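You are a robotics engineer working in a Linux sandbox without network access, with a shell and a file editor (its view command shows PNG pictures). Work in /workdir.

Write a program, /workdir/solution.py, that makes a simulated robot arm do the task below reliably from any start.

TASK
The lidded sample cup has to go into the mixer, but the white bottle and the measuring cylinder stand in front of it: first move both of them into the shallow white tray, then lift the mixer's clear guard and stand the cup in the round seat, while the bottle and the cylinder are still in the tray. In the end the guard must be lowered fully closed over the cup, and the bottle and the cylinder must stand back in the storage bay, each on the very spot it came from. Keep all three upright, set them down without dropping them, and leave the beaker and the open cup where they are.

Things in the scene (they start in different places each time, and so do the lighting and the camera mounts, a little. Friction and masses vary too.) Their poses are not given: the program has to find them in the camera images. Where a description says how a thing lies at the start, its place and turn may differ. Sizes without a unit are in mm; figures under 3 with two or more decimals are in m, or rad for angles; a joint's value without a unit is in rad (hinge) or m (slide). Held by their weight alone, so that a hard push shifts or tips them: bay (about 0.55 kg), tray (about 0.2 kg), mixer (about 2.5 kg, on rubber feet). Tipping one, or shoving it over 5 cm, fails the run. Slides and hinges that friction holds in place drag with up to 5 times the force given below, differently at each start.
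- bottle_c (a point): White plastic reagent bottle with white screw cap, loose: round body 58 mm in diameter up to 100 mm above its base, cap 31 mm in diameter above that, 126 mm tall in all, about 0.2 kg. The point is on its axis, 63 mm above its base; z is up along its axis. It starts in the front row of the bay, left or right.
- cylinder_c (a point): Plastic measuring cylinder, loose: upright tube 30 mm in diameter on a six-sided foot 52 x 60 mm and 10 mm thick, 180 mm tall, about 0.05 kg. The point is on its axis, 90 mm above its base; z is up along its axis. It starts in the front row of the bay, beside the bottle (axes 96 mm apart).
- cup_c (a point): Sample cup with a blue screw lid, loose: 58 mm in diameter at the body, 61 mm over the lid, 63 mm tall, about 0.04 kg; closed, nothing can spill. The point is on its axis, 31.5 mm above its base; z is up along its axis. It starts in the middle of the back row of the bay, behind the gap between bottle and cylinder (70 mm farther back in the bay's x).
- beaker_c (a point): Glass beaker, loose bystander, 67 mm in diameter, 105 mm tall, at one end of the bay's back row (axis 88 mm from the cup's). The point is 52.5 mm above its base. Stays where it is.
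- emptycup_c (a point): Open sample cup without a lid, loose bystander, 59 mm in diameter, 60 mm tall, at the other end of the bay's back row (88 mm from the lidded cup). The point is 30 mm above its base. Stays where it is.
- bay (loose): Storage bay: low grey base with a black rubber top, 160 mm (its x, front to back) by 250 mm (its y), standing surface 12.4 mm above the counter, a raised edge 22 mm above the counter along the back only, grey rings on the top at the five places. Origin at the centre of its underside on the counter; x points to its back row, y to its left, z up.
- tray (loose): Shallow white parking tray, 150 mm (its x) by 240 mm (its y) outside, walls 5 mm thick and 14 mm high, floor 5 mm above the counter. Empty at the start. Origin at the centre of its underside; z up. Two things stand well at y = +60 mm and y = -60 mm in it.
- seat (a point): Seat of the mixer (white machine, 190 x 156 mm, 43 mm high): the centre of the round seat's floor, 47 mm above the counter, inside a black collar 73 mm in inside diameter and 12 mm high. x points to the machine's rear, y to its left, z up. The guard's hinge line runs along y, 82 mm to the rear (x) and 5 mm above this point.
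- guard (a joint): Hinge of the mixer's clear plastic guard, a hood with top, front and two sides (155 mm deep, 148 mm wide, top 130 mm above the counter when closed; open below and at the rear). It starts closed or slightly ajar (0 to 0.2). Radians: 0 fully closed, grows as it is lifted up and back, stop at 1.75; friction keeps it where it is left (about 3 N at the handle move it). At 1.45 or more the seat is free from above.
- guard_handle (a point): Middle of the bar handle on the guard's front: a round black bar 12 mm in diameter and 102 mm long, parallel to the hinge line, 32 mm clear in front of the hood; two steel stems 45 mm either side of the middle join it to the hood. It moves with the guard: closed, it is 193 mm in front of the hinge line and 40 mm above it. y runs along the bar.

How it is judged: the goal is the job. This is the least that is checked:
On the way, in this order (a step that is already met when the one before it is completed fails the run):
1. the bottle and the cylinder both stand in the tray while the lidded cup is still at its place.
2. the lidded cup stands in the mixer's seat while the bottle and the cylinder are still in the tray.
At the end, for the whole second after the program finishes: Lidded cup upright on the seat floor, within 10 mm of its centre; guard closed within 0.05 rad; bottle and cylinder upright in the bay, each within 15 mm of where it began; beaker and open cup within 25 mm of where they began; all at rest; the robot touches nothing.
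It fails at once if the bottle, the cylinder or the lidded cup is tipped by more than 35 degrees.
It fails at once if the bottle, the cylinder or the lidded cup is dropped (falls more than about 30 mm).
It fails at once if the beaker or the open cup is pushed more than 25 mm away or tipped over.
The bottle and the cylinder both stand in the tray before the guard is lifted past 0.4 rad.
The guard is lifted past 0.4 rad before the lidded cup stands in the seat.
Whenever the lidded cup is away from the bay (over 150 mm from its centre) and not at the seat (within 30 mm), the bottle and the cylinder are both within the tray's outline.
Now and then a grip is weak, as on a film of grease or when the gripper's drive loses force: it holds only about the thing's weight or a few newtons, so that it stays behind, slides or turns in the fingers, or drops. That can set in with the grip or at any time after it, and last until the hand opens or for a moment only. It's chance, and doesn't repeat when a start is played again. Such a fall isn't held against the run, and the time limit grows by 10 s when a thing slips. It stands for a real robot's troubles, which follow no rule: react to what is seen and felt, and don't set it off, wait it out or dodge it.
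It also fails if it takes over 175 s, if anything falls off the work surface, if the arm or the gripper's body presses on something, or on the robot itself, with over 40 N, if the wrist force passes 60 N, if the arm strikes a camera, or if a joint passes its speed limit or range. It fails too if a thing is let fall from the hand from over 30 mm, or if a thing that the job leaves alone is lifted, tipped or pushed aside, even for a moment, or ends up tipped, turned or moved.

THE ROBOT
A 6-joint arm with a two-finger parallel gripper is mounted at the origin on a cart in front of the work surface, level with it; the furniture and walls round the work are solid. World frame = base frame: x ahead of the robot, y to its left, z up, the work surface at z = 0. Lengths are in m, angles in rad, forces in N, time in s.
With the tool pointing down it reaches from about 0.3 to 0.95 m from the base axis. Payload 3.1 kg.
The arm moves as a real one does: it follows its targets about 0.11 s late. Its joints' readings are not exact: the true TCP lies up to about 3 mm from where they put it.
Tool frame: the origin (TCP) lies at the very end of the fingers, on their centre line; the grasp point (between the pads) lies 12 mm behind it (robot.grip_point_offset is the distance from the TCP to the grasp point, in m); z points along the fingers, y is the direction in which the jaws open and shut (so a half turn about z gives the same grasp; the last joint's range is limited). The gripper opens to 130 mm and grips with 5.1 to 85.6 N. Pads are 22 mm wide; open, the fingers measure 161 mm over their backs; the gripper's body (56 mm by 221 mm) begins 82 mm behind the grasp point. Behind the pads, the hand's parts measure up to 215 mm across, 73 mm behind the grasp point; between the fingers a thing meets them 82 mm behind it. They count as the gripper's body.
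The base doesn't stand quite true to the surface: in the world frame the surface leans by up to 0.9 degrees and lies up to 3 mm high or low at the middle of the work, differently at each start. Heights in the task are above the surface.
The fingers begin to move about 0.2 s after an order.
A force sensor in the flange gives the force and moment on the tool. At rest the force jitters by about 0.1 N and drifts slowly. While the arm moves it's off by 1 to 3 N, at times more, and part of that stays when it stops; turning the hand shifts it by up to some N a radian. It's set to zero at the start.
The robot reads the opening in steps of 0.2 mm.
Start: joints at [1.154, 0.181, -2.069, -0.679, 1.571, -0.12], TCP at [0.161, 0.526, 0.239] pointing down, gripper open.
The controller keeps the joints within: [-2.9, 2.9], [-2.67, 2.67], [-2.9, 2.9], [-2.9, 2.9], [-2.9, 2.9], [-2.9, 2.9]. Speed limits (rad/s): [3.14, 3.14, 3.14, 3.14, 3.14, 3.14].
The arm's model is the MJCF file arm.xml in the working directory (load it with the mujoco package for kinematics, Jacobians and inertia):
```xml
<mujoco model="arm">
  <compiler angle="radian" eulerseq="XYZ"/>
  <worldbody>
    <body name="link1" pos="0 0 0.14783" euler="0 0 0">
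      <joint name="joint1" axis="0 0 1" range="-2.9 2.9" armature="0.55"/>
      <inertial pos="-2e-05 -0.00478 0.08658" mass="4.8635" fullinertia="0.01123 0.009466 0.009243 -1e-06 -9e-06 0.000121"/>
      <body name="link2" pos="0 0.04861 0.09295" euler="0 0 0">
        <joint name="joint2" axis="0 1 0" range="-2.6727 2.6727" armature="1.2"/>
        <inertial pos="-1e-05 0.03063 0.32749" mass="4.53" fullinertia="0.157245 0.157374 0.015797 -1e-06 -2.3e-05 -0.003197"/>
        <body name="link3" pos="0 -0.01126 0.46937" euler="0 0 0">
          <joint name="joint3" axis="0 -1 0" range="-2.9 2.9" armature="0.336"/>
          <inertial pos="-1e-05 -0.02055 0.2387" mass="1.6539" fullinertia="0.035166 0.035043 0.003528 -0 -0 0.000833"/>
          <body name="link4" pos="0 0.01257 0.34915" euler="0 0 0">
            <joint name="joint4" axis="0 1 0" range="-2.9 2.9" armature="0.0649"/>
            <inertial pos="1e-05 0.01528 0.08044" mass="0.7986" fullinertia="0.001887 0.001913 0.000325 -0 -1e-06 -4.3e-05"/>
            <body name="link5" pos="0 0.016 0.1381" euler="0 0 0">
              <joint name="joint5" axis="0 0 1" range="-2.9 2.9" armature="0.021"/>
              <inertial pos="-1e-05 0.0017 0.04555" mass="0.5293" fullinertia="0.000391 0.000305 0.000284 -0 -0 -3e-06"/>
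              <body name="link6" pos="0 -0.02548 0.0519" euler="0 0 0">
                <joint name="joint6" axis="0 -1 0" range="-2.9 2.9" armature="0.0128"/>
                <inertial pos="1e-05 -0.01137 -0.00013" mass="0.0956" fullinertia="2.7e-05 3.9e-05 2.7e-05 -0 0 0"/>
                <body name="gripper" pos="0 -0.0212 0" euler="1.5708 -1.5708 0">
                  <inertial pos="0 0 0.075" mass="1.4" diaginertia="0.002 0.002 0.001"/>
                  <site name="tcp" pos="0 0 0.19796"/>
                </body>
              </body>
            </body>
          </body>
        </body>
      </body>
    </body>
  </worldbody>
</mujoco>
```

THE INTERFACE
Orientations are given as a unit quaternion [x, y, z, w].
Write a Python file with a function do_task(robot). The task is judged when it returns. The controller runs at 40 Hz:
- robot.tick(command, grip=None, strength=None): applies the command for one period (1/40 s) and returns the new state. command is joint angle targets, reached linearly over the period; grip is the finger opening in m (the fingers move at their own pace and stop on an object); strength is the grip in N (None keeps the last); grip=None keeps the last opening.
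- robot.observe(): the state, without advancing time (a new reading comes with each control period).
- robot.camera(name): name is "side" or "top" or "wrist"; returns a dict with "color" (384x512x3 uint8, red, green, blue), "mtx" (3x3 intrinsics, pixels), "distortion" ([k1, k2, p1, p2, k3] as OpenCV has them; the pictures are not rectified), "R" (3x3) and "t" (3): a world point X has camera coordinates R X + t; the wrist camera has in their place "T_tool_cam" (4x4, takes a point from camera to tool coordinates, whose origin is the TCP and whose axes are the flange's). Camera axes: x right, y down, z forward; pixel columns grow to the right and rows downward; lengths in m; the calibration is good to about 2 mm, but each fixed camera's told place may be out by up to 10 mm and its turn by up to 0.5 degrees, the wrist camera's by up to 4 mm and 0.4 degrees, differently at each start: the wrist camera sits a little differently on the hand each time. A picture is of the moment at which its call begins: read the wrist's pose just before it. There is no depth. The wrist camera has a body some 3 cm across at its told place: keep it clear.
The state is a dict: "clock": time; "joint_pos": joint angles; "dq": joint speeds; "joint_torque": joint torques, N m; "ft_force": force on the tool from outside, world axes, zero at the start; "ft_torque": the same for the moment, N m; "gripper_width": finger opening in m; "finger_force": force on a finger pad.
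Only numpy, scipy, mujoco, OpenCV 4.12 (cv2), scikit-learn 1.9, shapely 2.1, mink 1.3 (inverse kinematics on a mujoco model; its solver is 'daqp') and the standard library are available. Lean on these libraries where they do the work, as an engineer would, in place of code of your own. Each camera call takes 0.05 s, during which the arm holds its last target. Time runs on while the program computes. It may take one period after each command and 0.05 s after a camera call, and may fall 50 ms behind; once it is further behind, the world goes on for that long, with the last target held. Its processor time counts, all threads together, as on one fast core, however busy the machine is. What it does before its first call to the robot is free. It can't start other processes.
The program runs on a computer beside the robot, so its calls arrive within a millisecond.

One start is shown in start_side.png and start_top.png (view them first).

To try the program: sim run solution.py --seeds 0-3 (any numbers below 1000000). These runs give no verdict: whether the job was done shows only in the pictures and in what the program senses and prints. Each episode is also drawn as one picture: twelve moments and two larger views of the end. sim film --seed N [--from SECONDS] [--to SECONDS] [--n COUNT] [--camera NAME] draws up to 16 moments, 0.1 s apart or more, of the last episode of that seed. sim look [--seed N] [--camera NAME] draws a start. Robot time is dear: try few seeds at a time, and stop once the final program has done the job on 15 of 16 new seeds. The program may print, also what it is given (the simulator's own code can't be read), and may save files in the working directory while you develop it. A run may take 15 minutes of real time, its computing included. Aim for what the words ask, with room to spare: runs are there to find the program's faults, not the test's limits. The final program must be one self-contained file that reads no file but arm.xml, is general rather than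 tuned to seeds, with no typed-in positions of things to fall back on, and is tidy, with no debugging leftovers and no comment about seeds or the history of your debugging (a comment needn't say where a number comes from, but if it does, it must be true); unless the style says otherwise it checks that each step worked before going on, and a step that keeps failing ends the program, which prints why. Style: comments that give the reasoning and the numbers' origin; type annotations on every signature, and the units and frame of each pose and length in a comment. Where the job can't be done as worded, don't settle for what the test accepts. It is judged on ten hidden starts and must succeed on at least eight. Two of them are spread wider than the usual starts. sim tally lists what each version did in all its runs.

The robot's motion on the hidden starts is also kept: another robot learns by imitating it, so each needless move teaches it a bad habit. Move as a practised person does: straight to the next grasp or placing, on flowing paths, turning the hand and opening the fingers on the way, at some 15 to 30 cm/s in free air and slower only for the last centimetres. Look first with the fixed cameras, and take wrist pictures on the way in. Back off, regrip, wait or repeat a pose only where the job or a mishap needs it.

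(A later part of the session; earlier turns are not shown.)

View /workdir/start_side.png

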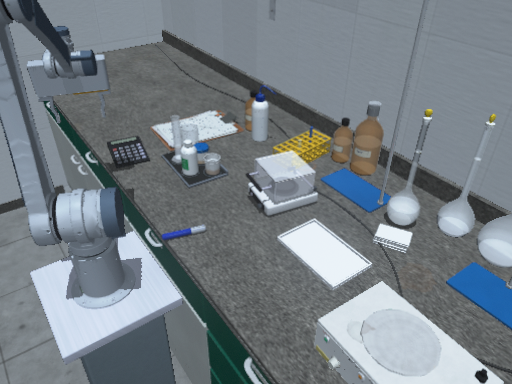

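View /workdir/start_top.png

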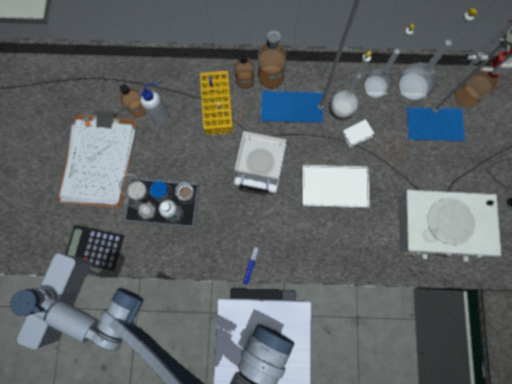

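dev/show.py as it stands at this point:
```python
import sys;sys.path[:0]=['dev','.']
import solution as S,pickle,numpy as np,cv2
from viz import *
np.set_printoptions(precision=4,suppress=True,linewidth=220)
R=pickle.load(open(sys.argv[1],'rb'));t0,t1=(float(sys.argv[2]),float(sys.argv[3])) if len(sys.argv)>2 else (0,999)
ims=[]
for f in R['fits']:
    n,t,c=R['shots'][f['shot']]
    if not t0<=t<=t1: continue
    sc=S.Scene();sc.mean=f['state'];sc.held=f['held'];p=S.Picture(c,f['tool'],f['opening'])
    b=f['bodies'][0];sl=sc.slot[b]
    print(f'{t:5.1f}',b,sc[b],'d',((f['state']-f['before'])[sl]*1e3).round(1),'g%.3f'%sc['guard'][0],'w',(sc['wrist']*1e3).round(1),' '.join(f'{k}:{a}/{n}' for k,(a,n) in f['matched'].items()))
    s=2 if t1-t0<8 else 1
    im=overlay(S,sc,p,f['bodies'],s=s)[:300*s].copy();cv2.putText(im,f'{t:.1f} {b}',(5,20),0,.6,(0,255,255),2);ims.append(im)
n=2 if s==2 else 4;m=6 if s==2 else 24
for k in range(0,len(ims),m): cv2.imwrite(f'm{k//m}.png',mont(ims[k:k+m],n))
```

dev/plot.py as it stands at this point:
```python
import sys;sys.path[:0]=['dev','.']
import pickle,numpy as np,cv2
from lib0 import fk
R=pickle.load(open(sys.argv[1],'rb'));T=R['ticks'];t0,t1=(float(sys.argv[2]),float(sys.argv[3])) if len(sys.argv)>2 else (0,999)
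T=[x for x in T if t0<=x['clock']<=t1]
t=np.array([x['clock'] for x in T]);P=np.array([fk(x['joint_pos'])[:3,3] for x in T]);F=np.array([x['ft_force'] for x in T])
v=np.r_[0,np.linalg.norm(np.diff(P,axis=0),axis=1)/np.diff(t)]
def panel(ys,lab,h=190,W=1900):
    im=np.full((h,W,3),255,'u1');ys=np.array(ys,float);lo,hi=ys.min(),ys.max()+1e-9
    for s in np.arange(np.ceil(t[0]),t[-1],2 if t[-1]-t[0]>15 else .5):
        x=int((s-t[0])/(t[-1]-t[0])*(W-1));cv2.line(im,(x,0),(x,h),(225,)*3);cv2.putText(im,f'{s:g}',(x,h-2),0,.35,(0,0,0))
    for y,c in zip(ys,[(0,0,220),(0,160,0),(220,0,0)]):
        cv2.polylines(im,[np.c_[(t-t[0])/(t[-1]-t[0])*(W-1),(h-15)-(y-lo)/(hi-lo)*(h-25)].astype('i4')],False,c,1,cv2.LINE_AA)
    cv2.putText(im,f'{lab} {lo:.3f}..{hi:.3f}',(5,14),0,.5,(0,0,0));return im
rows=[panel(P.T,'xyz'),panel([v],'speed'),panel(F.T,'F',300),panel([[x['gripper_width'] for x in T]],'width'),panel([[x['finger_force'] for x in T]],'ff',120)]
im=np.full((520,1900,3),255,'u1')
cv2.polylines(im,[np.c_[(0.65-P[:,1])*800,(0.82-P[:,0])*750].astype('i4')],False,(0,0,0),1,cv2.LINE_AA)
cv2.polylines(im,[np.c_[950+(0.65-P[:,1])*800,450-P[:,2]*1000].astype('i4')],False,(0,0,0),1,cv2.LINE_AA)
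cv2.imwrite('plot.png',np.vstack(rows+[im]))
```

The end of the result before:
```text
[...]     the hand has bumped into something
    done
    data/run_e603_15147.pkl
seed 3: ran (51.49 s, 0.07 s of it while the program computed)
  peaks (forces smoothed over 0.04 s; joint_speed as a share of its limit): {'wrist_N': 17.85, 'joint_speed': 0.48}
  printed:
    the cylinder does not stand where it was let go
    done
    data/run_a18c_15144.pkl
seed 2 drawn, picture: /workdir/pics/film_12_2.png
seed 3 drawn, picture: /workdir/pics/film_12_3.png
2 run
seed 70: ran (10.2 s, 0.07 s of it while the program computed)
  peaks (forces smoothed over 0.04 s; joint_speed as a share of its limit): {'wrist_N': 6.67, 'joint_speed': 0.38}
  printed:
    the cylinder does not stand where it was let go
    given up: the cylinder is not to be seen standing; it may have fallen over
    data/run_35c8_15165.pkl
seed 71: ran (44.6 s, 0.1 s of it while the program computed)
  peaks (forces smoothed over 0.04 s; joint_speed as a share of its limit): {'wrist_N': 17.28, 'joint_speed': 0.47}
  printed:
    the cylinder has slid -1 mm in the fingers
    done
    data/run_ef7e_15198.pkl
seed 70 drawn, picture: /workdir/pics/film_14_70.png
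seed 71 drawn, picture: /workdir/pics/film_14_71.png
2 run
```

```bash
cd /workdir; python dev/show.py data/run_e603_15147.pkl | cut -c1-200; python dev/plot.py data/run_e603_15147.pkl; python dev/show.py data/run_a18c_15144.pkl 0 12| cut -c1-200;python dev/show.py data/run_ef7e_15198.pkl | grep -E "rim|lid|cap" | cut -c1-200; python dev/show.py data/run_35c8_15165.pkl | cut -c1-200; python - <<E
import pickle,cv2,numpy as np
ims=[]
for f,a,b in (('35c8_15165',5,8.5),('a18c_15144',6,10),('ef7e_15198',6,8)):
    ims+=[cv2.resize(c['color'][50:300,100:400,::-1],None,fx=2,fy=2,interpolation=cv2.INTER_CUBIC) for n,t,c in pickle.load(open(f'data/run_{f}.pkl','rb'))['shots'] if a<t<b][:3]
while len(ims)%3: ims.append(0*ims[0])
cv2.imwrite('m1.png',np.vstack([np.hstack(ims[i:i+3]) for i in range(0,len(ims),3)]))
E
```

View /workdir/m1.png

View /workdir/plot.png

```text
  0.0 bay [ 0.5816  0.0404 -0.2176 -0.0001] d [ 3.2  0.6  9.3 -0.1] g0.100 w [0. 0. 0. 0. 0. 0.] rubber:34/34 lid:54/64
  0.0 tray [ 0.4346  0.3432 -0.1814 -0.    ] d [-1.4 -0.8 28.1 -0. ] g0.100 w [0. 0. 0. 0. 0. 0.] tray:51/64
  0.0 mixer [ 0.4835 -0.3104 -0.1329  0.0001] d [-0.5 -2.4 76.5  0.1] g0.116 w [0. 0. 0. 0. 0. 0.] seat:40/64 hood:32/33 bar:47/64
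  0.0 mixer [ 0.4339  0.3181  0.7882 -0.    ] d [13.9 -9.9 55.2 -0. ] g0.109 w [0. 0. 0. 0. 0. 0.] seat:0/64 hood:7/47 bar:5/64
  0.0 mixer [0.3723 0.2708 0.5412 0.    ] d [ 0.3 -9.2 17.6  0. ] g0.081 w [0. 0. 0. 0. 0. 0.] seat:17/64 hood:3/33 bar:4/64
  0.0 mixer [ 0.2853  0.7267 -0.4174  0.    ] d [  -6.7   10.7 -103.2    0. ] g0.076 w [0. 0. 0. 0. 0. 0.] seat:17/64 hood:1/33 bar:20/64
  0.0 mixer [ 0.5237 -0.3326 -0.4903 -0.    ] d [-16.3  15.4 138.   -0. ] g0.086 w [0. 0. 0. 0. 0. 0.] seat:3/64 hood:2/32 bar:13/64
  1.3 tray [ 0.4305  0.3424 -0.1756  0.0001] d [-2.5  0.2  5.7  0.2] g0.113 w [ 0.6 -0.1  0.3  0.2 -0.3  1.2] tray:58/58
  2.5 bay [ 0.5746  0.0355 -0.2062 -0.0008] d [-3.8 -6.4 10.  -0.8] g0.114 w [ 1.1 -4.1 -0.1  0.4 -0.3 -0.4] rubber:26/26 lid:63/64 flank:63/64 cap:64/64
  2.5 tray [ 0.429   0.3426 -0.1787  0.0006] d [-0.4 -0.5 -3.6 -0. ] g0.114 w [ 1.4 -5.4  3.5  0.6 -0.2 -0.5] tray:20/20
  2.8 bay [ 0.5737  0.0352 -0.2095 -0.0008] d [-0.6 -0.1  0.2 -0. ] g0.115 w [ 1.1 -5.9  3.6  0.5 -0.1 -0.7] rubber:25/25 lid:62/64 flank:63/64 cap:59/64 rim:49/49
  3.9 cylinder [0.0002 0.0012 0.1554] d [ 0.2  1.2 -0. ] g0.115 w [ 1.1 -5.9  3.6  0.5 -0.1 -0.7] rim:25/28
  6.1 cylinder [0.0001 0.0012 0.1553] d [-0.   0.  -0.1] g0.115 w [ 1.1 -5.9  3.6  0.5 -0.1 -0.7] rim:23/27
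  6.1 tray [ 0.4271  0.3433 -0.1761  0.0006] d [-1.6  0.7  2.6 -0.1] g0.113 w [ 2.3 -7.   2.2 -0.   0.6 -0.7] tray:42/42
  7.4 tray [ 0.4283  0.3431 -0.1754  0.0005] d [ 1.2 -0.1  0.7 -0. ] g0.113 w [ 2.1 -6.9  1.6  1.3  0.3 -0.7] tray:30/30 rim:28/30
  9.2 bay [ 0.5737  0.0369 -0.2078 -0.0008] d [-0.3  1.7 -0.   0.1] g0.113 w [ 2.4 -7.8  0.9  1.3 -1.2 -0.9] rubber:13/13 lid:37/37 flank:62/64 cap:64/64
  9.2 tray [ 0.4271  0.3449 -0.1768  0.0004] d [-1.1  0.1 -1.6 -0.1] g0.113 w [ 2.2 -9.4  2.4  0.7 -1.2 -1. ] tray:12/18
 10.1 bottle [-0.0003  0.0005  0.1055] d [0.4 0.5 0. ] g0.113 w [ 2.2 -9.4  2.4  0.7 -1.2 -1. ] cap:28/28
 11.5 bottle [-0.0003  0.0005  0.1054] d [-0.  -0.  -0.1] g0.113 w [ 2.2 -9.4  2.4  0.7 -1.2 -1. ] cap:28/28
 11.5 bay [ 0.5722  0.0378 -0.2094 -0.0008] d [-0.4  0.6  0.1 -0.1] g0.113 w [ 2.8 -9.4  3.   0.3 -1.  -1.2] rubber:12/12
 11.5 tray [ 0.4268  0.3448 -0.1773  0.0006] d [ 0.  -0.2  0.   0.1] g0.113 w [ 2.2 -9.8  3.1  0.6 -1.2 -1.1] tray:33/33
 12.8 bay [ 0.5723  0.0377 -0.2096 -0.0009] d [0. 0. 0. 0.] g0.113 w [ 2.2 -9.8  3.1  0.6 -1.2 -1.1] 
 12.8 tray [ 0.4271  0.345  -0.1772  0.0006] d [0.2 0.2 0.1 0. ] g0.113 w [ 2.4 -9.6  3.2  0.8 -1.3 -1.1] tray:30/30 flank:31/34 cap:30/30
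 15.2 mixer [ 0.4804 -0.3156 -0.1306  0.0002] d [ 2.1 -4.9  1.5  0.1] g0.118 w [ 2.1 -9.7  3.2  0.7 -1.5 -1. ] seat:28/38 hood:9/10 bar:14/25
 15.4 mixer [ 0.4801 -0.315  -0.1333  0.0003] d [-0.3  0.5 -2.7  0.1] g0.117 w [ 2.2 -9.7  3.3  0.7 -1.5 -1. ] seat:57/61 hood:14/14 bar:31/46
 18.8 mixer [ 0.4801 -0.3139 -0.136   0.0005] d [-0.1  1.2 -2.7  0.2] g1.623 w [ 0.8 -8.2  3.   0.9 -1.7 -1.5] seat:62/62 hood:16/17 bar:32/32
 20.9 bay [ 0.5728  0.0376 -0.2081 -0.0012] d [-0.5  0.2  0.8  0. ] g1.623 w [ 1.8 -8.6  2.4  0.8 -1.2 -1.5] rubber:16/16 lid:54/56
 21.7 cup [-0.0007  0.0009  0.0385] d [0.1 0.9 0. ] g1.623 w [ 1.8 -8.6  2.4  0.8 -1.2 -1.5] lid:27/28
 24.2 cup [-0.0008  0.001   0.0386] d [-0.1  0.1  0.1] g1.623 w [ 1.8 -8.6  2.4  0.8 -1.2 -1.5] lid:26/27
 24.2 mixer [ 0.4787 -0.3136 -0.1356  0.0006] d [-1.   0.3  0.3 -0. ] g1.623 w [ 1.8 -8.6  2.2 -0.  -1.5 -1.6] seat:44/45
 25.7 mixer [ 0.4789 -0.313  -0.1359  0.0007] d [ 0.2  0.5 -0.3  0.1] g1.623 w [ 1.6 -8.9  2.3  0.2 -2.  -1.6] seat:31/34 lid:29/31
 27.6 mixer [ 0.4793 -0.3131 -0.1357  0.0008] d [ 0.4 -0.1  0.2  0.2] g1.622 w [ 1.2 -6.4  2.6 -0.4 -2.3 -1.2] seat:47/47 hood:18/18 bar:35/41 lid:47/64
 31.5 mixer [ 0.4792 -0.3127 -0.1393  0.0007] d [-0.1  0.4 -3.6 -0.1] g-0.008 w [ 0.9 -6.3  2.7 -0.5 -2.5 -1.1] seat:23/31 bar:26/30 lid:0/22
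 35.1 bottle [0.4017 0.2427 0.0083] d [24.7 -4.1  2.4] g-0.007 w [ 0.9 -6.2  2.7 -0.5 -2.5 -1.1] flank:9/64 cap:25/64
 35.1 bottle [0.4036 0.2865 0.0077] d [26.6 -0.4  1.8] g-0.008 w [ 0.9 -6.2  2.7 -0.5 -2.5 -1.1] flank:7/64 cap:27/64
 35.1 bottle [0.3793 0.3463 0.0063] d [ 2.3 19.4  0.4] g-0.007 w [ 0.9 -6.2  2.7 -0.5 -2.5 -1.1] flank:11/49 cap:10/14
 35.1 bottle [ 0.44    0.238  -0.0004] d [23.  -8.9 -6.3] g-0.008 w [ 0.9 -6.4  2.7 -0.4 -2.5 -1.1] flank:13/64 cap:37/64
 35.1 bottle [0.417  0.2863 0.0038] d [ 0.  -0.5 -2.1] g-0.007 w [ 1.3 -5.9  2.9 -0.6 -2.3 -1.1] flank:63/64 cap:64/64
 35.1 bottle [0.4195 0.3516 0.004 ] d [ 2.5 24.7 -1.9] g-0.008 w [ 0.9 -6.4  2.7 -0.5 -2.5 -1.1] flank:2/35 cap:11/23
 35.1 bottle [ 0.4401  0.2367 -0.0024] d [-16.9 -10.1  -8.3] g-0.008 w [ 0.8 -6.4  2.7 -0.5 -2.5 -1.1] flank:15/64 cap:32/64
 35.1 bottle [0.4747 0.2942 0.0018] d [17.7  7.3 -4.1] g-0.008 w [ 0.9 -6.3  2.7 -0.5 -2.5 -1.1] flank:8/64 cap:45/64
 35.1 bottle [0.4771 0.3537 0.0088] d [20.1 26.8  2.9] g-0.008 w [ 1.  -6.3  2.7 -0.5 -2.5 -1.1] flank:11/29
 35.7 bay [ 0.5727  0.0384 -0.2078 -0.0012] d [-0.  -0.1  0.1 -0. ] g-0.007 w [ 1.3 -5.9  2.7 -0.6 -2.3 -1.1] rubber:12/12
 35.7 tray [ 0.427   0.3448 -0.1761  0.0009] d [-0.1 -0.6 -0.1 -0. ] g-0.006 w [ 1.1 -5.6  2.9 -0.7 -2.1 -0.9] tray:26/32 flank:59/64 cap:63/64
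 36.6 bottle [ 0.0002 -0.0001  0.1053] d [-0.3 -0.1 -0. ] g-0.006 w [ 1.1 -5.6  2.9 -0.7 -2.1 -0.9] cap:28/28
 37.9 bottle [ 0.0002 -0.0001  0.1052] d [-0.   0.  -0.1] g-0.006 w [ 1.1 -5.6  2.9 -0.7 -2.1 -0.9] cap:24/28
 37.9 bay [ 0.5727  0.0382 -0.2078 -0.0013] d [ 0.1 -0.   0.1  0. ] g-0.006 w [ 1.1 -5.5  2.9 -0.7 -2.1 -0.9] rubber:14/14
 37.9 tray [ 0.4271  0.3451 -0.1756  0.001 ] d [0.  0.2 0.5 0.1] g-0.006 w [ 1.3 -5.5  2.3 -0.7 -2.2 -0.9] tray:2/15
 39.1 bay [ 0.5725  0.0381 -0.2085 -0.0012] d [-0.2 -0.  -0.7  0. ] g-0.005 w [ 1.  -5.4  3.  -0.8 -2.1 -0.9] rubber:17/17 flank:18/30 cap:15/25
 39.1 tray [ 0.427   0.3448 -0.1761  0.0009] d [0. 0. 0. 0.] g-0.005 w [ 1.  -5.4  3.  -0.8 -2.1 -0.9] 
 40.9 tray [ 0.427   0.3447 -0.1761  0.0007] d [-0.  -0.1  0.  -0.2] g-0.006 w [ 0.4 -6.   2.7 -0.6 -2.3 -0.8] tray:56/56 rim:58/64
 41.8 cylinder [0.0005 0.0002 0.1556] d [0.1 0.2 0. ] g-0.006 w [ 0.4 -6.   2.7 -0.6 -2.3 -0.8] rim:24/26
 44.0 cylinder [0.0005 0.0002 0.1556] d [ 0. -0.  0.] g-0.006 w [ 0.4 -6.   2.7 -0.6 -2.3 -0.8] rim:25/25
 44.0 bay [ 0.5726  0.038  -0.2077 -0.0014] d [ 0.1 -0.1  0.7  0. ] g-0.006 w [ 0.4 -5.9  2.5 -0.6 -2.2 -0.8] rubber:15/15
 45.1 bay [ 0.5725  0.038  -0.2082 -0.0014] d [-0.1 -0.1 -0.5 -0. ] g-0.006 w [ 0.3 -5.9  2.7 -0.6 -2.2 -0.7] rubber:17/17 rim:26/26
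  0.0 bay [ 0.4309  0.3188  0.0355 -0.0001] d [ 1.4  4.   0.6 -0.1] g0.100 w [0. 0. 0. 0. 0. 0.] rubber:33/33 lid:59/64
  0.0 tray [ 0.4745 -0.3081 -0.1353  0.    ] d [  2.5  -0.1 -30.6   0. ] g0.100 w [0. 0. 0. 0. 0. 0.] tray:64/64
  0.0 mixer [ 0.5341 -0.0217  0.0161  0.0001] d [ 6.1 -1.7 16.1  0.1] g0.027 w [0. 0. 0. 0. 0. 0.] seat:50/64 hood:44/46 bar:49/64
  1.2 bay [ 0.4322  0.3269  0.0361 -0.    ] d [4.  7.8 1.4 0. ] g0.024 w [-1.  -0.3  0.3 -0.3  0.4  0.5] rubber:21/21 lid:30/30
  1.5 bay [ 0.4319  0.3263  0.0369 -0.0001] d [-0.3 -0.5  0.7 -0. ] g0.029 w [-1.6 -1.4  0.7 -0.1  0.5  0.3] rubber:23/23 lid:38/38 flank:7/8 rim:59/59
  2.6 cylinder [-0.      0.0007  0.1554] d [-0.   0.7 -0. ] g0.029 w [-1.6 -1.4  0.7 -0.1  0.5  0.3] rim:30/30
  5.1 tray [ 0.4754 -0.3015 -0.1347  0.    ] d [0. 0. 0. 0.] g0.029 w [-1.6 -1.4  0.7 -0.1  0.5  0.3] 
  5.1 mixer [ 0.5404 -0.0166  0.0143  0.0002] d [ 3.1 -1.  -1.8  0.1] g0.024 w [-2.1 -2.3  0.2 -0.2  0.4  0.7] seat:60/64 hood:22/24 bar:63/64
  6.1 tray [ 0.4754 -0.3026 -0.1311 -0.0001] d [-1.5 -0.4  2.9 -0.1] g0.025 w [-1.7 -2.5  0.3 -0.2  0.4  0.6] tray:30/30
  6.1 mixer [ 0.5404 -0.0166  0.0143  0.0002] d [0. 0. 0. 0.] g0.024 w [-2.1 -2.3  0.2 -0.2  0.4  0.7] 
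  6.4 cylinder [-0.0001  0.0006  0.1553] d [-0.  -0.1 -0.2] g0.024 w [-2.1 -2.3  0.2 -0.2  0.4  0.7] rim:29/29
  6.4 tray [ 0.4752 -0.3027 -0.1289 -0.0004] d [-1.7 -0.5  5.1 -0.4] g0.026 w [-0.5 -3.5  0.3 -0.1  0.4  0.3] tray:45/45
  6.4 mixer [ 0.5402 -0.0159  0.0138  0.0005] d [0. 0. 0. 0.] g0.026 w [-0.5 -3.5  0.3 -0.1  0.4  0.3] 
  7.8 tray [ 0.4745 -0.3023 -0.1285 -0.0005] d [-0.7  0.5  0.4 -0.1] g0.027 w [ 0.3 -4.6  0.5 -0.4  0.4  0.1] tray:33/34 rim:8/26
  8.8 cylinder [ 0.4341 -0.3876 -0.002 ] d [ 3.9 15.2 -6.5] g0.027 w [ 0.3 -4.8  0.5 -0.4  0.5  0.1] rim:30/64
  8.8 cylinder [ 0.4391 -0.3606  0.0026] d [ 8.9  2.2 -1.9] g0.027 w [ 0.3 -4.7  0.5 -0.5  0.4  0.1] rim:26/64
  8.8 cylinder [ 0.4405 -0.3502  0.0039] d [ 10.3 -27.4  -0.6] g0.027 w [ 0.4 -4.7  0.6 -0.5  0.2  0. ] rim:23/64
  8.8 cylinder [ 0.4623 -0.389   0.0026] d [-7.9 13.9 -1.9] g0.027 w [ 0.2 -4.5  0.5 -0.3  0.5  0.1] rim:26/64
  8.8 cylinder [ 0.4689 -0.3598  0.0041] d [-1.3  3.  -0.4] g0.027 w [ 0.3 -4.6  0.5 -0.4  0.4  0.1] rim:52/64
  8.8 cylinder [ 0.4791 -0.3434  0.004 ] d [  8.8 -20.6  -0.5] g0.027 w [ 0.4 -4.7  0.5 -0.5  0.2  0. ] rim:34/64
  8.8 cylinder [ 0.5251 -0.3962  0.0064] d [14.9  6.6  1.9] g0.027 w [ 0.1 -4.7  0.5 -0.5  0.5  0.1] rim:27/59
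  8.8 cylinder [ 0.4974 -0.3667  0.0063] d [-12.9  -3.9   1.8] g0.027 w [ 0.3 -4.5  0.6 -0.3  0.3  0.1] rim:24/64
  8.8 cylinder [ 0.509  -0.3302  0.0042] d [-1.2 -7.4 -0.3] g0.027 w [ 0.3 -4.6  0.5 -0.4  0.3  0.1] rim:26/64
 11.5 bay [ 0.4309  0.3263  0.0367 -0.0002] d [ 0.5 -0.9  0.2 -0.1] g0.025 w [-1.  -4.8  1.3  0.3  0.6  0.2] rubber:21/21 lid:64/64 flank:55/64 cap:60/64
  0.0 bay [ 0.5018  0.0335  0.2843 -0.0001] d [  2.8  -0.4 -12.4  -0.1] g0.100 w [0. 0. 0. 0. 0. 0.] rubber:32/34 lid:64/64
  2.4 bay [ 0.5111  0.031   0.2913 -0.0002] d [ 1.2 -0.1  8.8 -0.1] g0.125 w [ 1.6 -2.8  0.4 -0.6 -0.4 -0.6] rubber:19/21 lid:25/25 rim:48/48
  3.5 cylinder [0.0005 0.     0.1554] d [-0.2  0.  -0. ] g0.125 w [ 1.6 -2.8  0.4 -0.6 -0.4 -0.6] rim:28/28
  5.8 cylinder [ 0.0007 -0.0002  0.1557] d [ 0.2 -0.2  0.3] g0.125 w [ 2.8 -4.9  3.  -1.6 -1.4 -1.2] rim:10/24
  5.8 cylinder [ 0.0019 -0.0008  0.1541] d [ 1.5 -0.8 -1.3] g0.125 w [ 2.8 -4.9  3.  -1.6 -1.4 -1.2] rim:23/25
  6.9 tray [ 0.4715 -0.2766 -0.1148  0.0001] d [ 0.5 -0.2  0.7 -0.1] g0.127 w [ 1.6 -5.2  3.6 -0.9 -1.6 -0.8] tray:35/36 rim:25/26
  8.7 bay [ 0.5089  0.0302  0.2858 -0.0008] d [-0.  -0.7  4.1 -0.4] g0.132 w [ 2.9 -6.2  5.8 -0.7 -0.6 -0.6] rubber:27/27 lid:64/64 flank:59/64 cap:54/64
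  9.5 bottle [ 0.0003 -0.0008  0.1057] d [ 0.2 -0.8  0. ] g0.132 w [ 2.9 -6.2  5.8 -0.7 -0.6 -0.6] cap:29/30
 10.8 bottle [ 0.0003 -0.0008  0.1057] d [-0.  0.  0.] g0.132 w [ 2.9 -6.2  5.8 -0.7 -0.6 -0.6] cap:30/30
 12.0 tray [ 0.4713 -0.2767 -0.1185  0.0001] d [ 0.1 -0.1 -0.6 -0.1] g0.134 w [ 2.6 -7.4  6.7 -0.6 -0.9 -0.7] tray:29/29 flank:35/36 cap:21/28
 19.7 bay [ 0.5086  0.0303  0.2856 -0.001 ] d [-0.   0.1  0.2 -0.2] g1.614 w [ 3.1 -6.7  7.  -0.8 -0.6 -1.3] rubber:15/15 lid:45/46
 20.6 cup [ 0.0011 -0.0009  0.0385] d [ 0.4 -0.9  0. ] g1.614 w [ 3.1 -6.7  7.  -0.8 -0.6 -1.3] lid:25/27
 23.0 cup [ 0.0011 -0.0008  0.0386] d [-0.1  0.   0.1] g1.614 w [ 3.1 -6.7  7.  -0.8 -0.6 -1.3] lid:26/28
 24.4 mixer [ 0.374   0.3229 -0.0456  0.0006] d [ 0.  -0.2 -0.   0. ] g1.614 w [ 2.6 -7.4  6.8  0.1  0.1 -1.2] seat:35/35 lid:29/31
 26.3 mixer [ 0.3739  0.3227 -0.0455  0.0015] d [-0.  -0.1  0.1  0.9] g1.615 w [ 1.8 -7.2  6.9 -0.  -0.  -1.3] seat:45/46 hood:21/21 bar:36/36 lid:48/64
 30.1 mixer [ 0.3733  0.3229 -0.0414  0.0015] d [-0.6  0.1  4.1 -0. ] g-0.015 w [ 1.4 -7.5  6.8  0.1 -0.3 -1. ] seat:30/35 hood:8/10 bar:29/31 lid:0/37
 33.1 tray [ 0.4718 -0.2775 -0.1186  0.0004] d [ 0.   0.1  0.1 -0. ] g-0.015 w [ 1.6 -7.7  6.8  0.1 -0.3 -1. ] tray:31/32 flank:46/49 cap:45/52
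 33.9 bottle [ 0.0002 -0.0003  0.1054] d [ 0.1 -0.3  0. ] g-0.015 w [ 1.6 -7.7  6.8  0.1 -0.3 -1. ] cap:30/30
 35.2 bottle [ 0.0002 -0.0003  0.1055] d [0. 0. 0.] g-0.015 w [ 1.6 -7.7  6.8  0.1 -0.3 -1. ] cap:30/30
 36.4 bay [ 0.5093  0.0295  0.2857 -0.0006] d [0.  0.  0.5 0. ] g-0.015 w [ 1.9 -7.6  7.1  0.2 -0.2 -1. ] rubber:14/14 flank:26/32 cap:26/27
 38.2 tray [ 0.4718 -0.2777 -0.1186  0.0004] d [-0.  -0.1  0.2  0. ] g-0.015 w [ 1.9 -7.6  7.2  0.1 -0.2 -1. ] tray:55/56 rim:54/64
 39.1 cylinder [ 0.     -0.0002  0.1555] d [-0.1 -0.2 -0. ] g-0.015 w [ 1.9 -7.6  7.2  0.1 -0.2 -1. ] rim:27/27
 41.3 cylinder [ 0.0001 -0.0002  0.1555] d [ 0. -0.  0.] g-0.015 w [ 1.9 -7.6  7.2  0.1 -0.2 -1. ] rim:28/28
 42.5 bay [ 0.5093  0.0296  0.2854 -0.0007] d [ 0.   0.  -0.3 -0. ] g-0.015 w [ 2.2 -7.6  7.3  0.1 -0.1 -1. ] rubber:18/18 rim:25/25
  0.0 bay [ 0.5287  0.2731  0.2448 -0.0001] d [ 2.1  1.4  0.5 -0.1] g0.100 w [0. 0. 0. 0. 0. 0.] rubber:31/33 lid:64/64
  0.0 tray [ 0.6121 -0.0362 -0.2104  0.0001] d [ 0.1  3.8 -0.9  0.1] g0.100 w [0. 0. 0. 0. 0. 0.] tray:64/64
  0.0 mixer [ 0.4332 -0.2834 -0.0684 -0.    ] d [ 9.2 -3.4 36.4 -0. ] g0.022 w [0. 0. 0. 0. 0. 0.] seat:53/64 hood:32/32 bar:59/64
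  1.6 bay [ 0.525   0.2627  0.2531 -0.0001] d [-0.  -8.7  8.   0. ] g0.021 w [ 0.9  0.1  0.2  0.1 -0.6 -0. ] rubber:19/19
  1.9 bay [ 0.5241  0.2616  0.254  -0.0001] d [-0.9 -9.7  8.9  0. ] g0.026 w [-0.6 -2.6 -0.4  0.2 -0.7 -0.1] rubber:20/21 lid:19/19 rim:38/38
  3.0 cylinder [ 0.0002 -0.0021  0.1554] d [-0.1 -2.1 -0. ] g0.026 w [-0.6 -2.6 -0.4  0.2 -0.7 -0.1] rim:9/28
  5.2 bay [ 0.5234  0.2613  0.255  -0.0001] d [-0.7 -0.4  1.  -0. ] g0.026 w [-0.7 -3.2 -0.4 -0.3 -0.6 -0.3] rubber:12/12
  5.2 tray [ 0.6122 -0.045  -0.1965  0.    ] d [ 2.3  0.3 10.1 -0.1] g0.025 w [-0.6 -3.2  0.1 -0.2 -0.4 -0.4] tray:37/37
  5.2 mixer [ 0.4331 -0.2914 -0.0679 -0.    ] d [0. 0. 0. 0.] g0.026 w [-0.7 -3.2 -0.4 -0.3 -0.6 -0.3] 
  5.5 cylinder [ 0.0004 -0.0001  0.1553] d [-0.  -0.1 -0. ] g0.026 w [-0.7 -3.2 -0.4 -0.3 -0.6 -0.3] rim:6/28
  5.5 cylinder [ 0.0006 -0.0002  0.1541] d [ 0.3 -0.2 -1.3] g0.026 w [-0.7 -3.2 -0.4 -0.3 -0.6 -0.3] rim:8/28
  5.5 tray [ 0.612  -0.0451 -0.1974  0.    ] d [ 2.1  0.2  9.2 -0.1] g0.025 w [-0.6 -3.2  0.  -0.2 -0.4 -0.4] tray:42/42
  5.5 mixer [ 0.4345 -0.2915 -0.0668 -0.    ] d [0. 0. 0. 0.] g0.025 w [-0.6 -3.2  0.  -0.2 -0.4 -0.4] 
  6.8 tray [ 0.6121 -0.0449 -0.196  -0.    ] d [ 0.1  0.2  1.4 -0.1] g0.024 w [-0.5 -3.2  0.  -0.3 -0.6 -0.5] tray:35/36 rim:5/29
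  6.8 mixer [ 0.4346 -0.2913 -0.0666 -0.    ] d [0. 0. 0. 0.] g0.024 w [-0.5 -3.2  0.  -0.3 -0.6 -0.5] 
  7.8 cylinder [ 0.5545 -0.1503  0.0059] d [-8.3 -7.8  1. ] g0.024 w [-0.4 -3.2 -0.  -0.2 -0.6 -0.6] rim:13/45
  7.8 cylinder [ 0.5507 -0.1031  0.0078] d [-12.1  -0.6   2.8] g0.024 w [-0.4 -3.1  0.  -0.2 -0.6 -0.5] rim:31/64
  7.8 cylinder [ 0.5567 -0.074   0.0083] d [ -6.  -11.5   3.4] g0.024 w [-0.3 -3.2 -0.  -0.3 -0.6 -0.5] rim:19/64
  7.8 cylinder [ 0.6222 -0.1381  0.0069] d [19.5  4.4  1.9] g0.024 w [-0.5 -3.4  0.  -0.4 -0.5 -0.5] rim:23/54
  7.8 cylinder [ 0.5994 -0.1021  0.0097] d [-3.4  0.4  4.8] g0.024 w [-0.4 -3.2  0.  -0.3 -0.6 -0.5] rim:21/64
  7.8 cylinder [ 0.5865 -0.0702  0.0059] d [-16.3  -7.7   0.9] g0.024 w [-0.4 -3.2  0.  -0.2 -0.6 -0.6] rim:9/64
  7.8 cylinder [ 0.6226 -0.138   0.0071] d [-20.1   4.5   2.2] g0.024 w [-0.5 -3.1  0.1 -0.2 -0.6 -0.5] rim:24/55
  7.8 cylinder [ 0.6377 -0.1082  0.0055] d [-5.  -5.7  0.5] g0.024 w [-0.4 -3.2 -0.  -0.3 -0.6 -0.6] rim:18/64
  7.8 cylinder [ 0.6441 -0.0754  0.0049] d [  1.4 -12.9  -0. ] g0.024 w [-0.3 -3.3 -0.1 -0.3 -0.6 -0.6] rim:13/64
  8.2 cylinder [ 0.5437 -0.1528  0.0064] d [-19.1 -10.3   1.5] g0.024 w [-0.3 -3.  -0.  -0.1 -0.7 -0.5] rim:1/23
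  8.2 cylinder [ 0.5507 -0.1039  0.0079] d [-12.   -1.4   3. ] g0.024 w [-0.3 -3.   0.  -0.2 -0.6 -0.5] rim:29/64
  8.2 cylinder [ 0.5555 -0.0808  0.0073] d [ -7.2 -18.3   2.3] g0.024 w [-0.2 -3.1 -0.  -0.2 -0.7 -0.5] rim:22/64
  8.2 cylinder [ 0.6225 -0.14    0.004 ] d [19.8  2.5 -0.9] g0.024 w [-0.5 -3.2  0.1 -0.3 -0.5 -0.5] rim:22/54
  8.2 cylinder [ 0.5995 -0.1016  0.0069] d [-3.3  0.9  1.9] g0.024 w [-0.4 -3.1  0.  -0.2 -0.6 -0.5] rim:18/64
  8.2 cylinder [ 0.5865 -0.0709  0.0059] d [-16.3  -8.4   0.9] g0.024 w [-0.3 -3.   0.  -0.2 -0.7 -0.5] rim:9/64
  8.2 cylinder [ 0.6229 -0.1397  0.0051] d [-19.8   2.8   0.1] g0.024 w [-0.4 -3.   0.1 -0.1 -0.6 -0.5] rim:22/54
  8.2 cylinder [ 0.6372 -0.113   0.0059] d [ -5.5 -10.5   0.9] g0.024 w [-0.3 -3.1 -0.  -0.2 -0.7 -0.5] rim:18/64
  8.2 cylinder [ 0.6442 -0.0764  0.0055] d [  1.4 -13.9   0.5] g0.024 w [-0.3 -3.1 -0.1 -0.3 -0.7 -0.5] rim:12/64
  8.6 cylinder [ 0.5435 -0.1526  0.0064] d [-19.2 -10.1   1.4] g0.024 w [-0.2 -2.9 -0.  -0.1 -0.7 -0.5] rim:1/23
  8.6 cylinder [ 0.5509 -0.1039  0.0084] d [-11.8  -1.4   3.5] g0.024 w [-0.3 -2.9  0.  -0.1 -0.6 -0.5] rim:29/64
  8.6 cylinder [ 0.5571 -0.0749  0.0092] d [ -5.7 -12.4   4.2] g0.024 w [-0.2 -2.9 -0.  -0.2 -0.7 -0.5] rim:21/64
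  8.6 cylinder [ 0.5984 -0.1303  0.0109] d [-4.4 12.2  6. ] g0.024 w [-0.4 -2.9  0.1 -0.1 -0.6 -0.4] rim:26/64
  8.6 cylinder [ 0.5996 -0.1014  0.0075] d [-3.1  1.1  2.6] g0.024 w [-0.3 -3.   0.  -0.2 -0.6 -0.5] rim:22/64
  8.6 cylinder [ 0.5864 -0.0726  0.0065] d [-16.4 -10.1   1.5] g0.024 w [-0.3 -2.9  0.  -0.1 -0.7 -0.5] rim:9/64
  8.6 cylinder [ 0.6366 -0.1601  0.0055] d [ -6.1 -17.6   0.5] g0.024 w [-0.2 -3.  -0.1 -0.2 -0.7 -0.5] rim:11/22
  8.6 cylinder [ 0.6361 -0.1181  0.0048] d [ -6.6 -15.6  -0.2] g0.024 w [-0.2 -3.  -0.1 -0.2 -0.7 -0.5] rim:15/64
  8.6 cylinder [ 0.6428 -0.0838  0.0052] d [  0.  -21.3   0.2] g0.024 w [-0.2 -3.  -0.1 -0.2 -0.8 -0.5] rim:10/64
```

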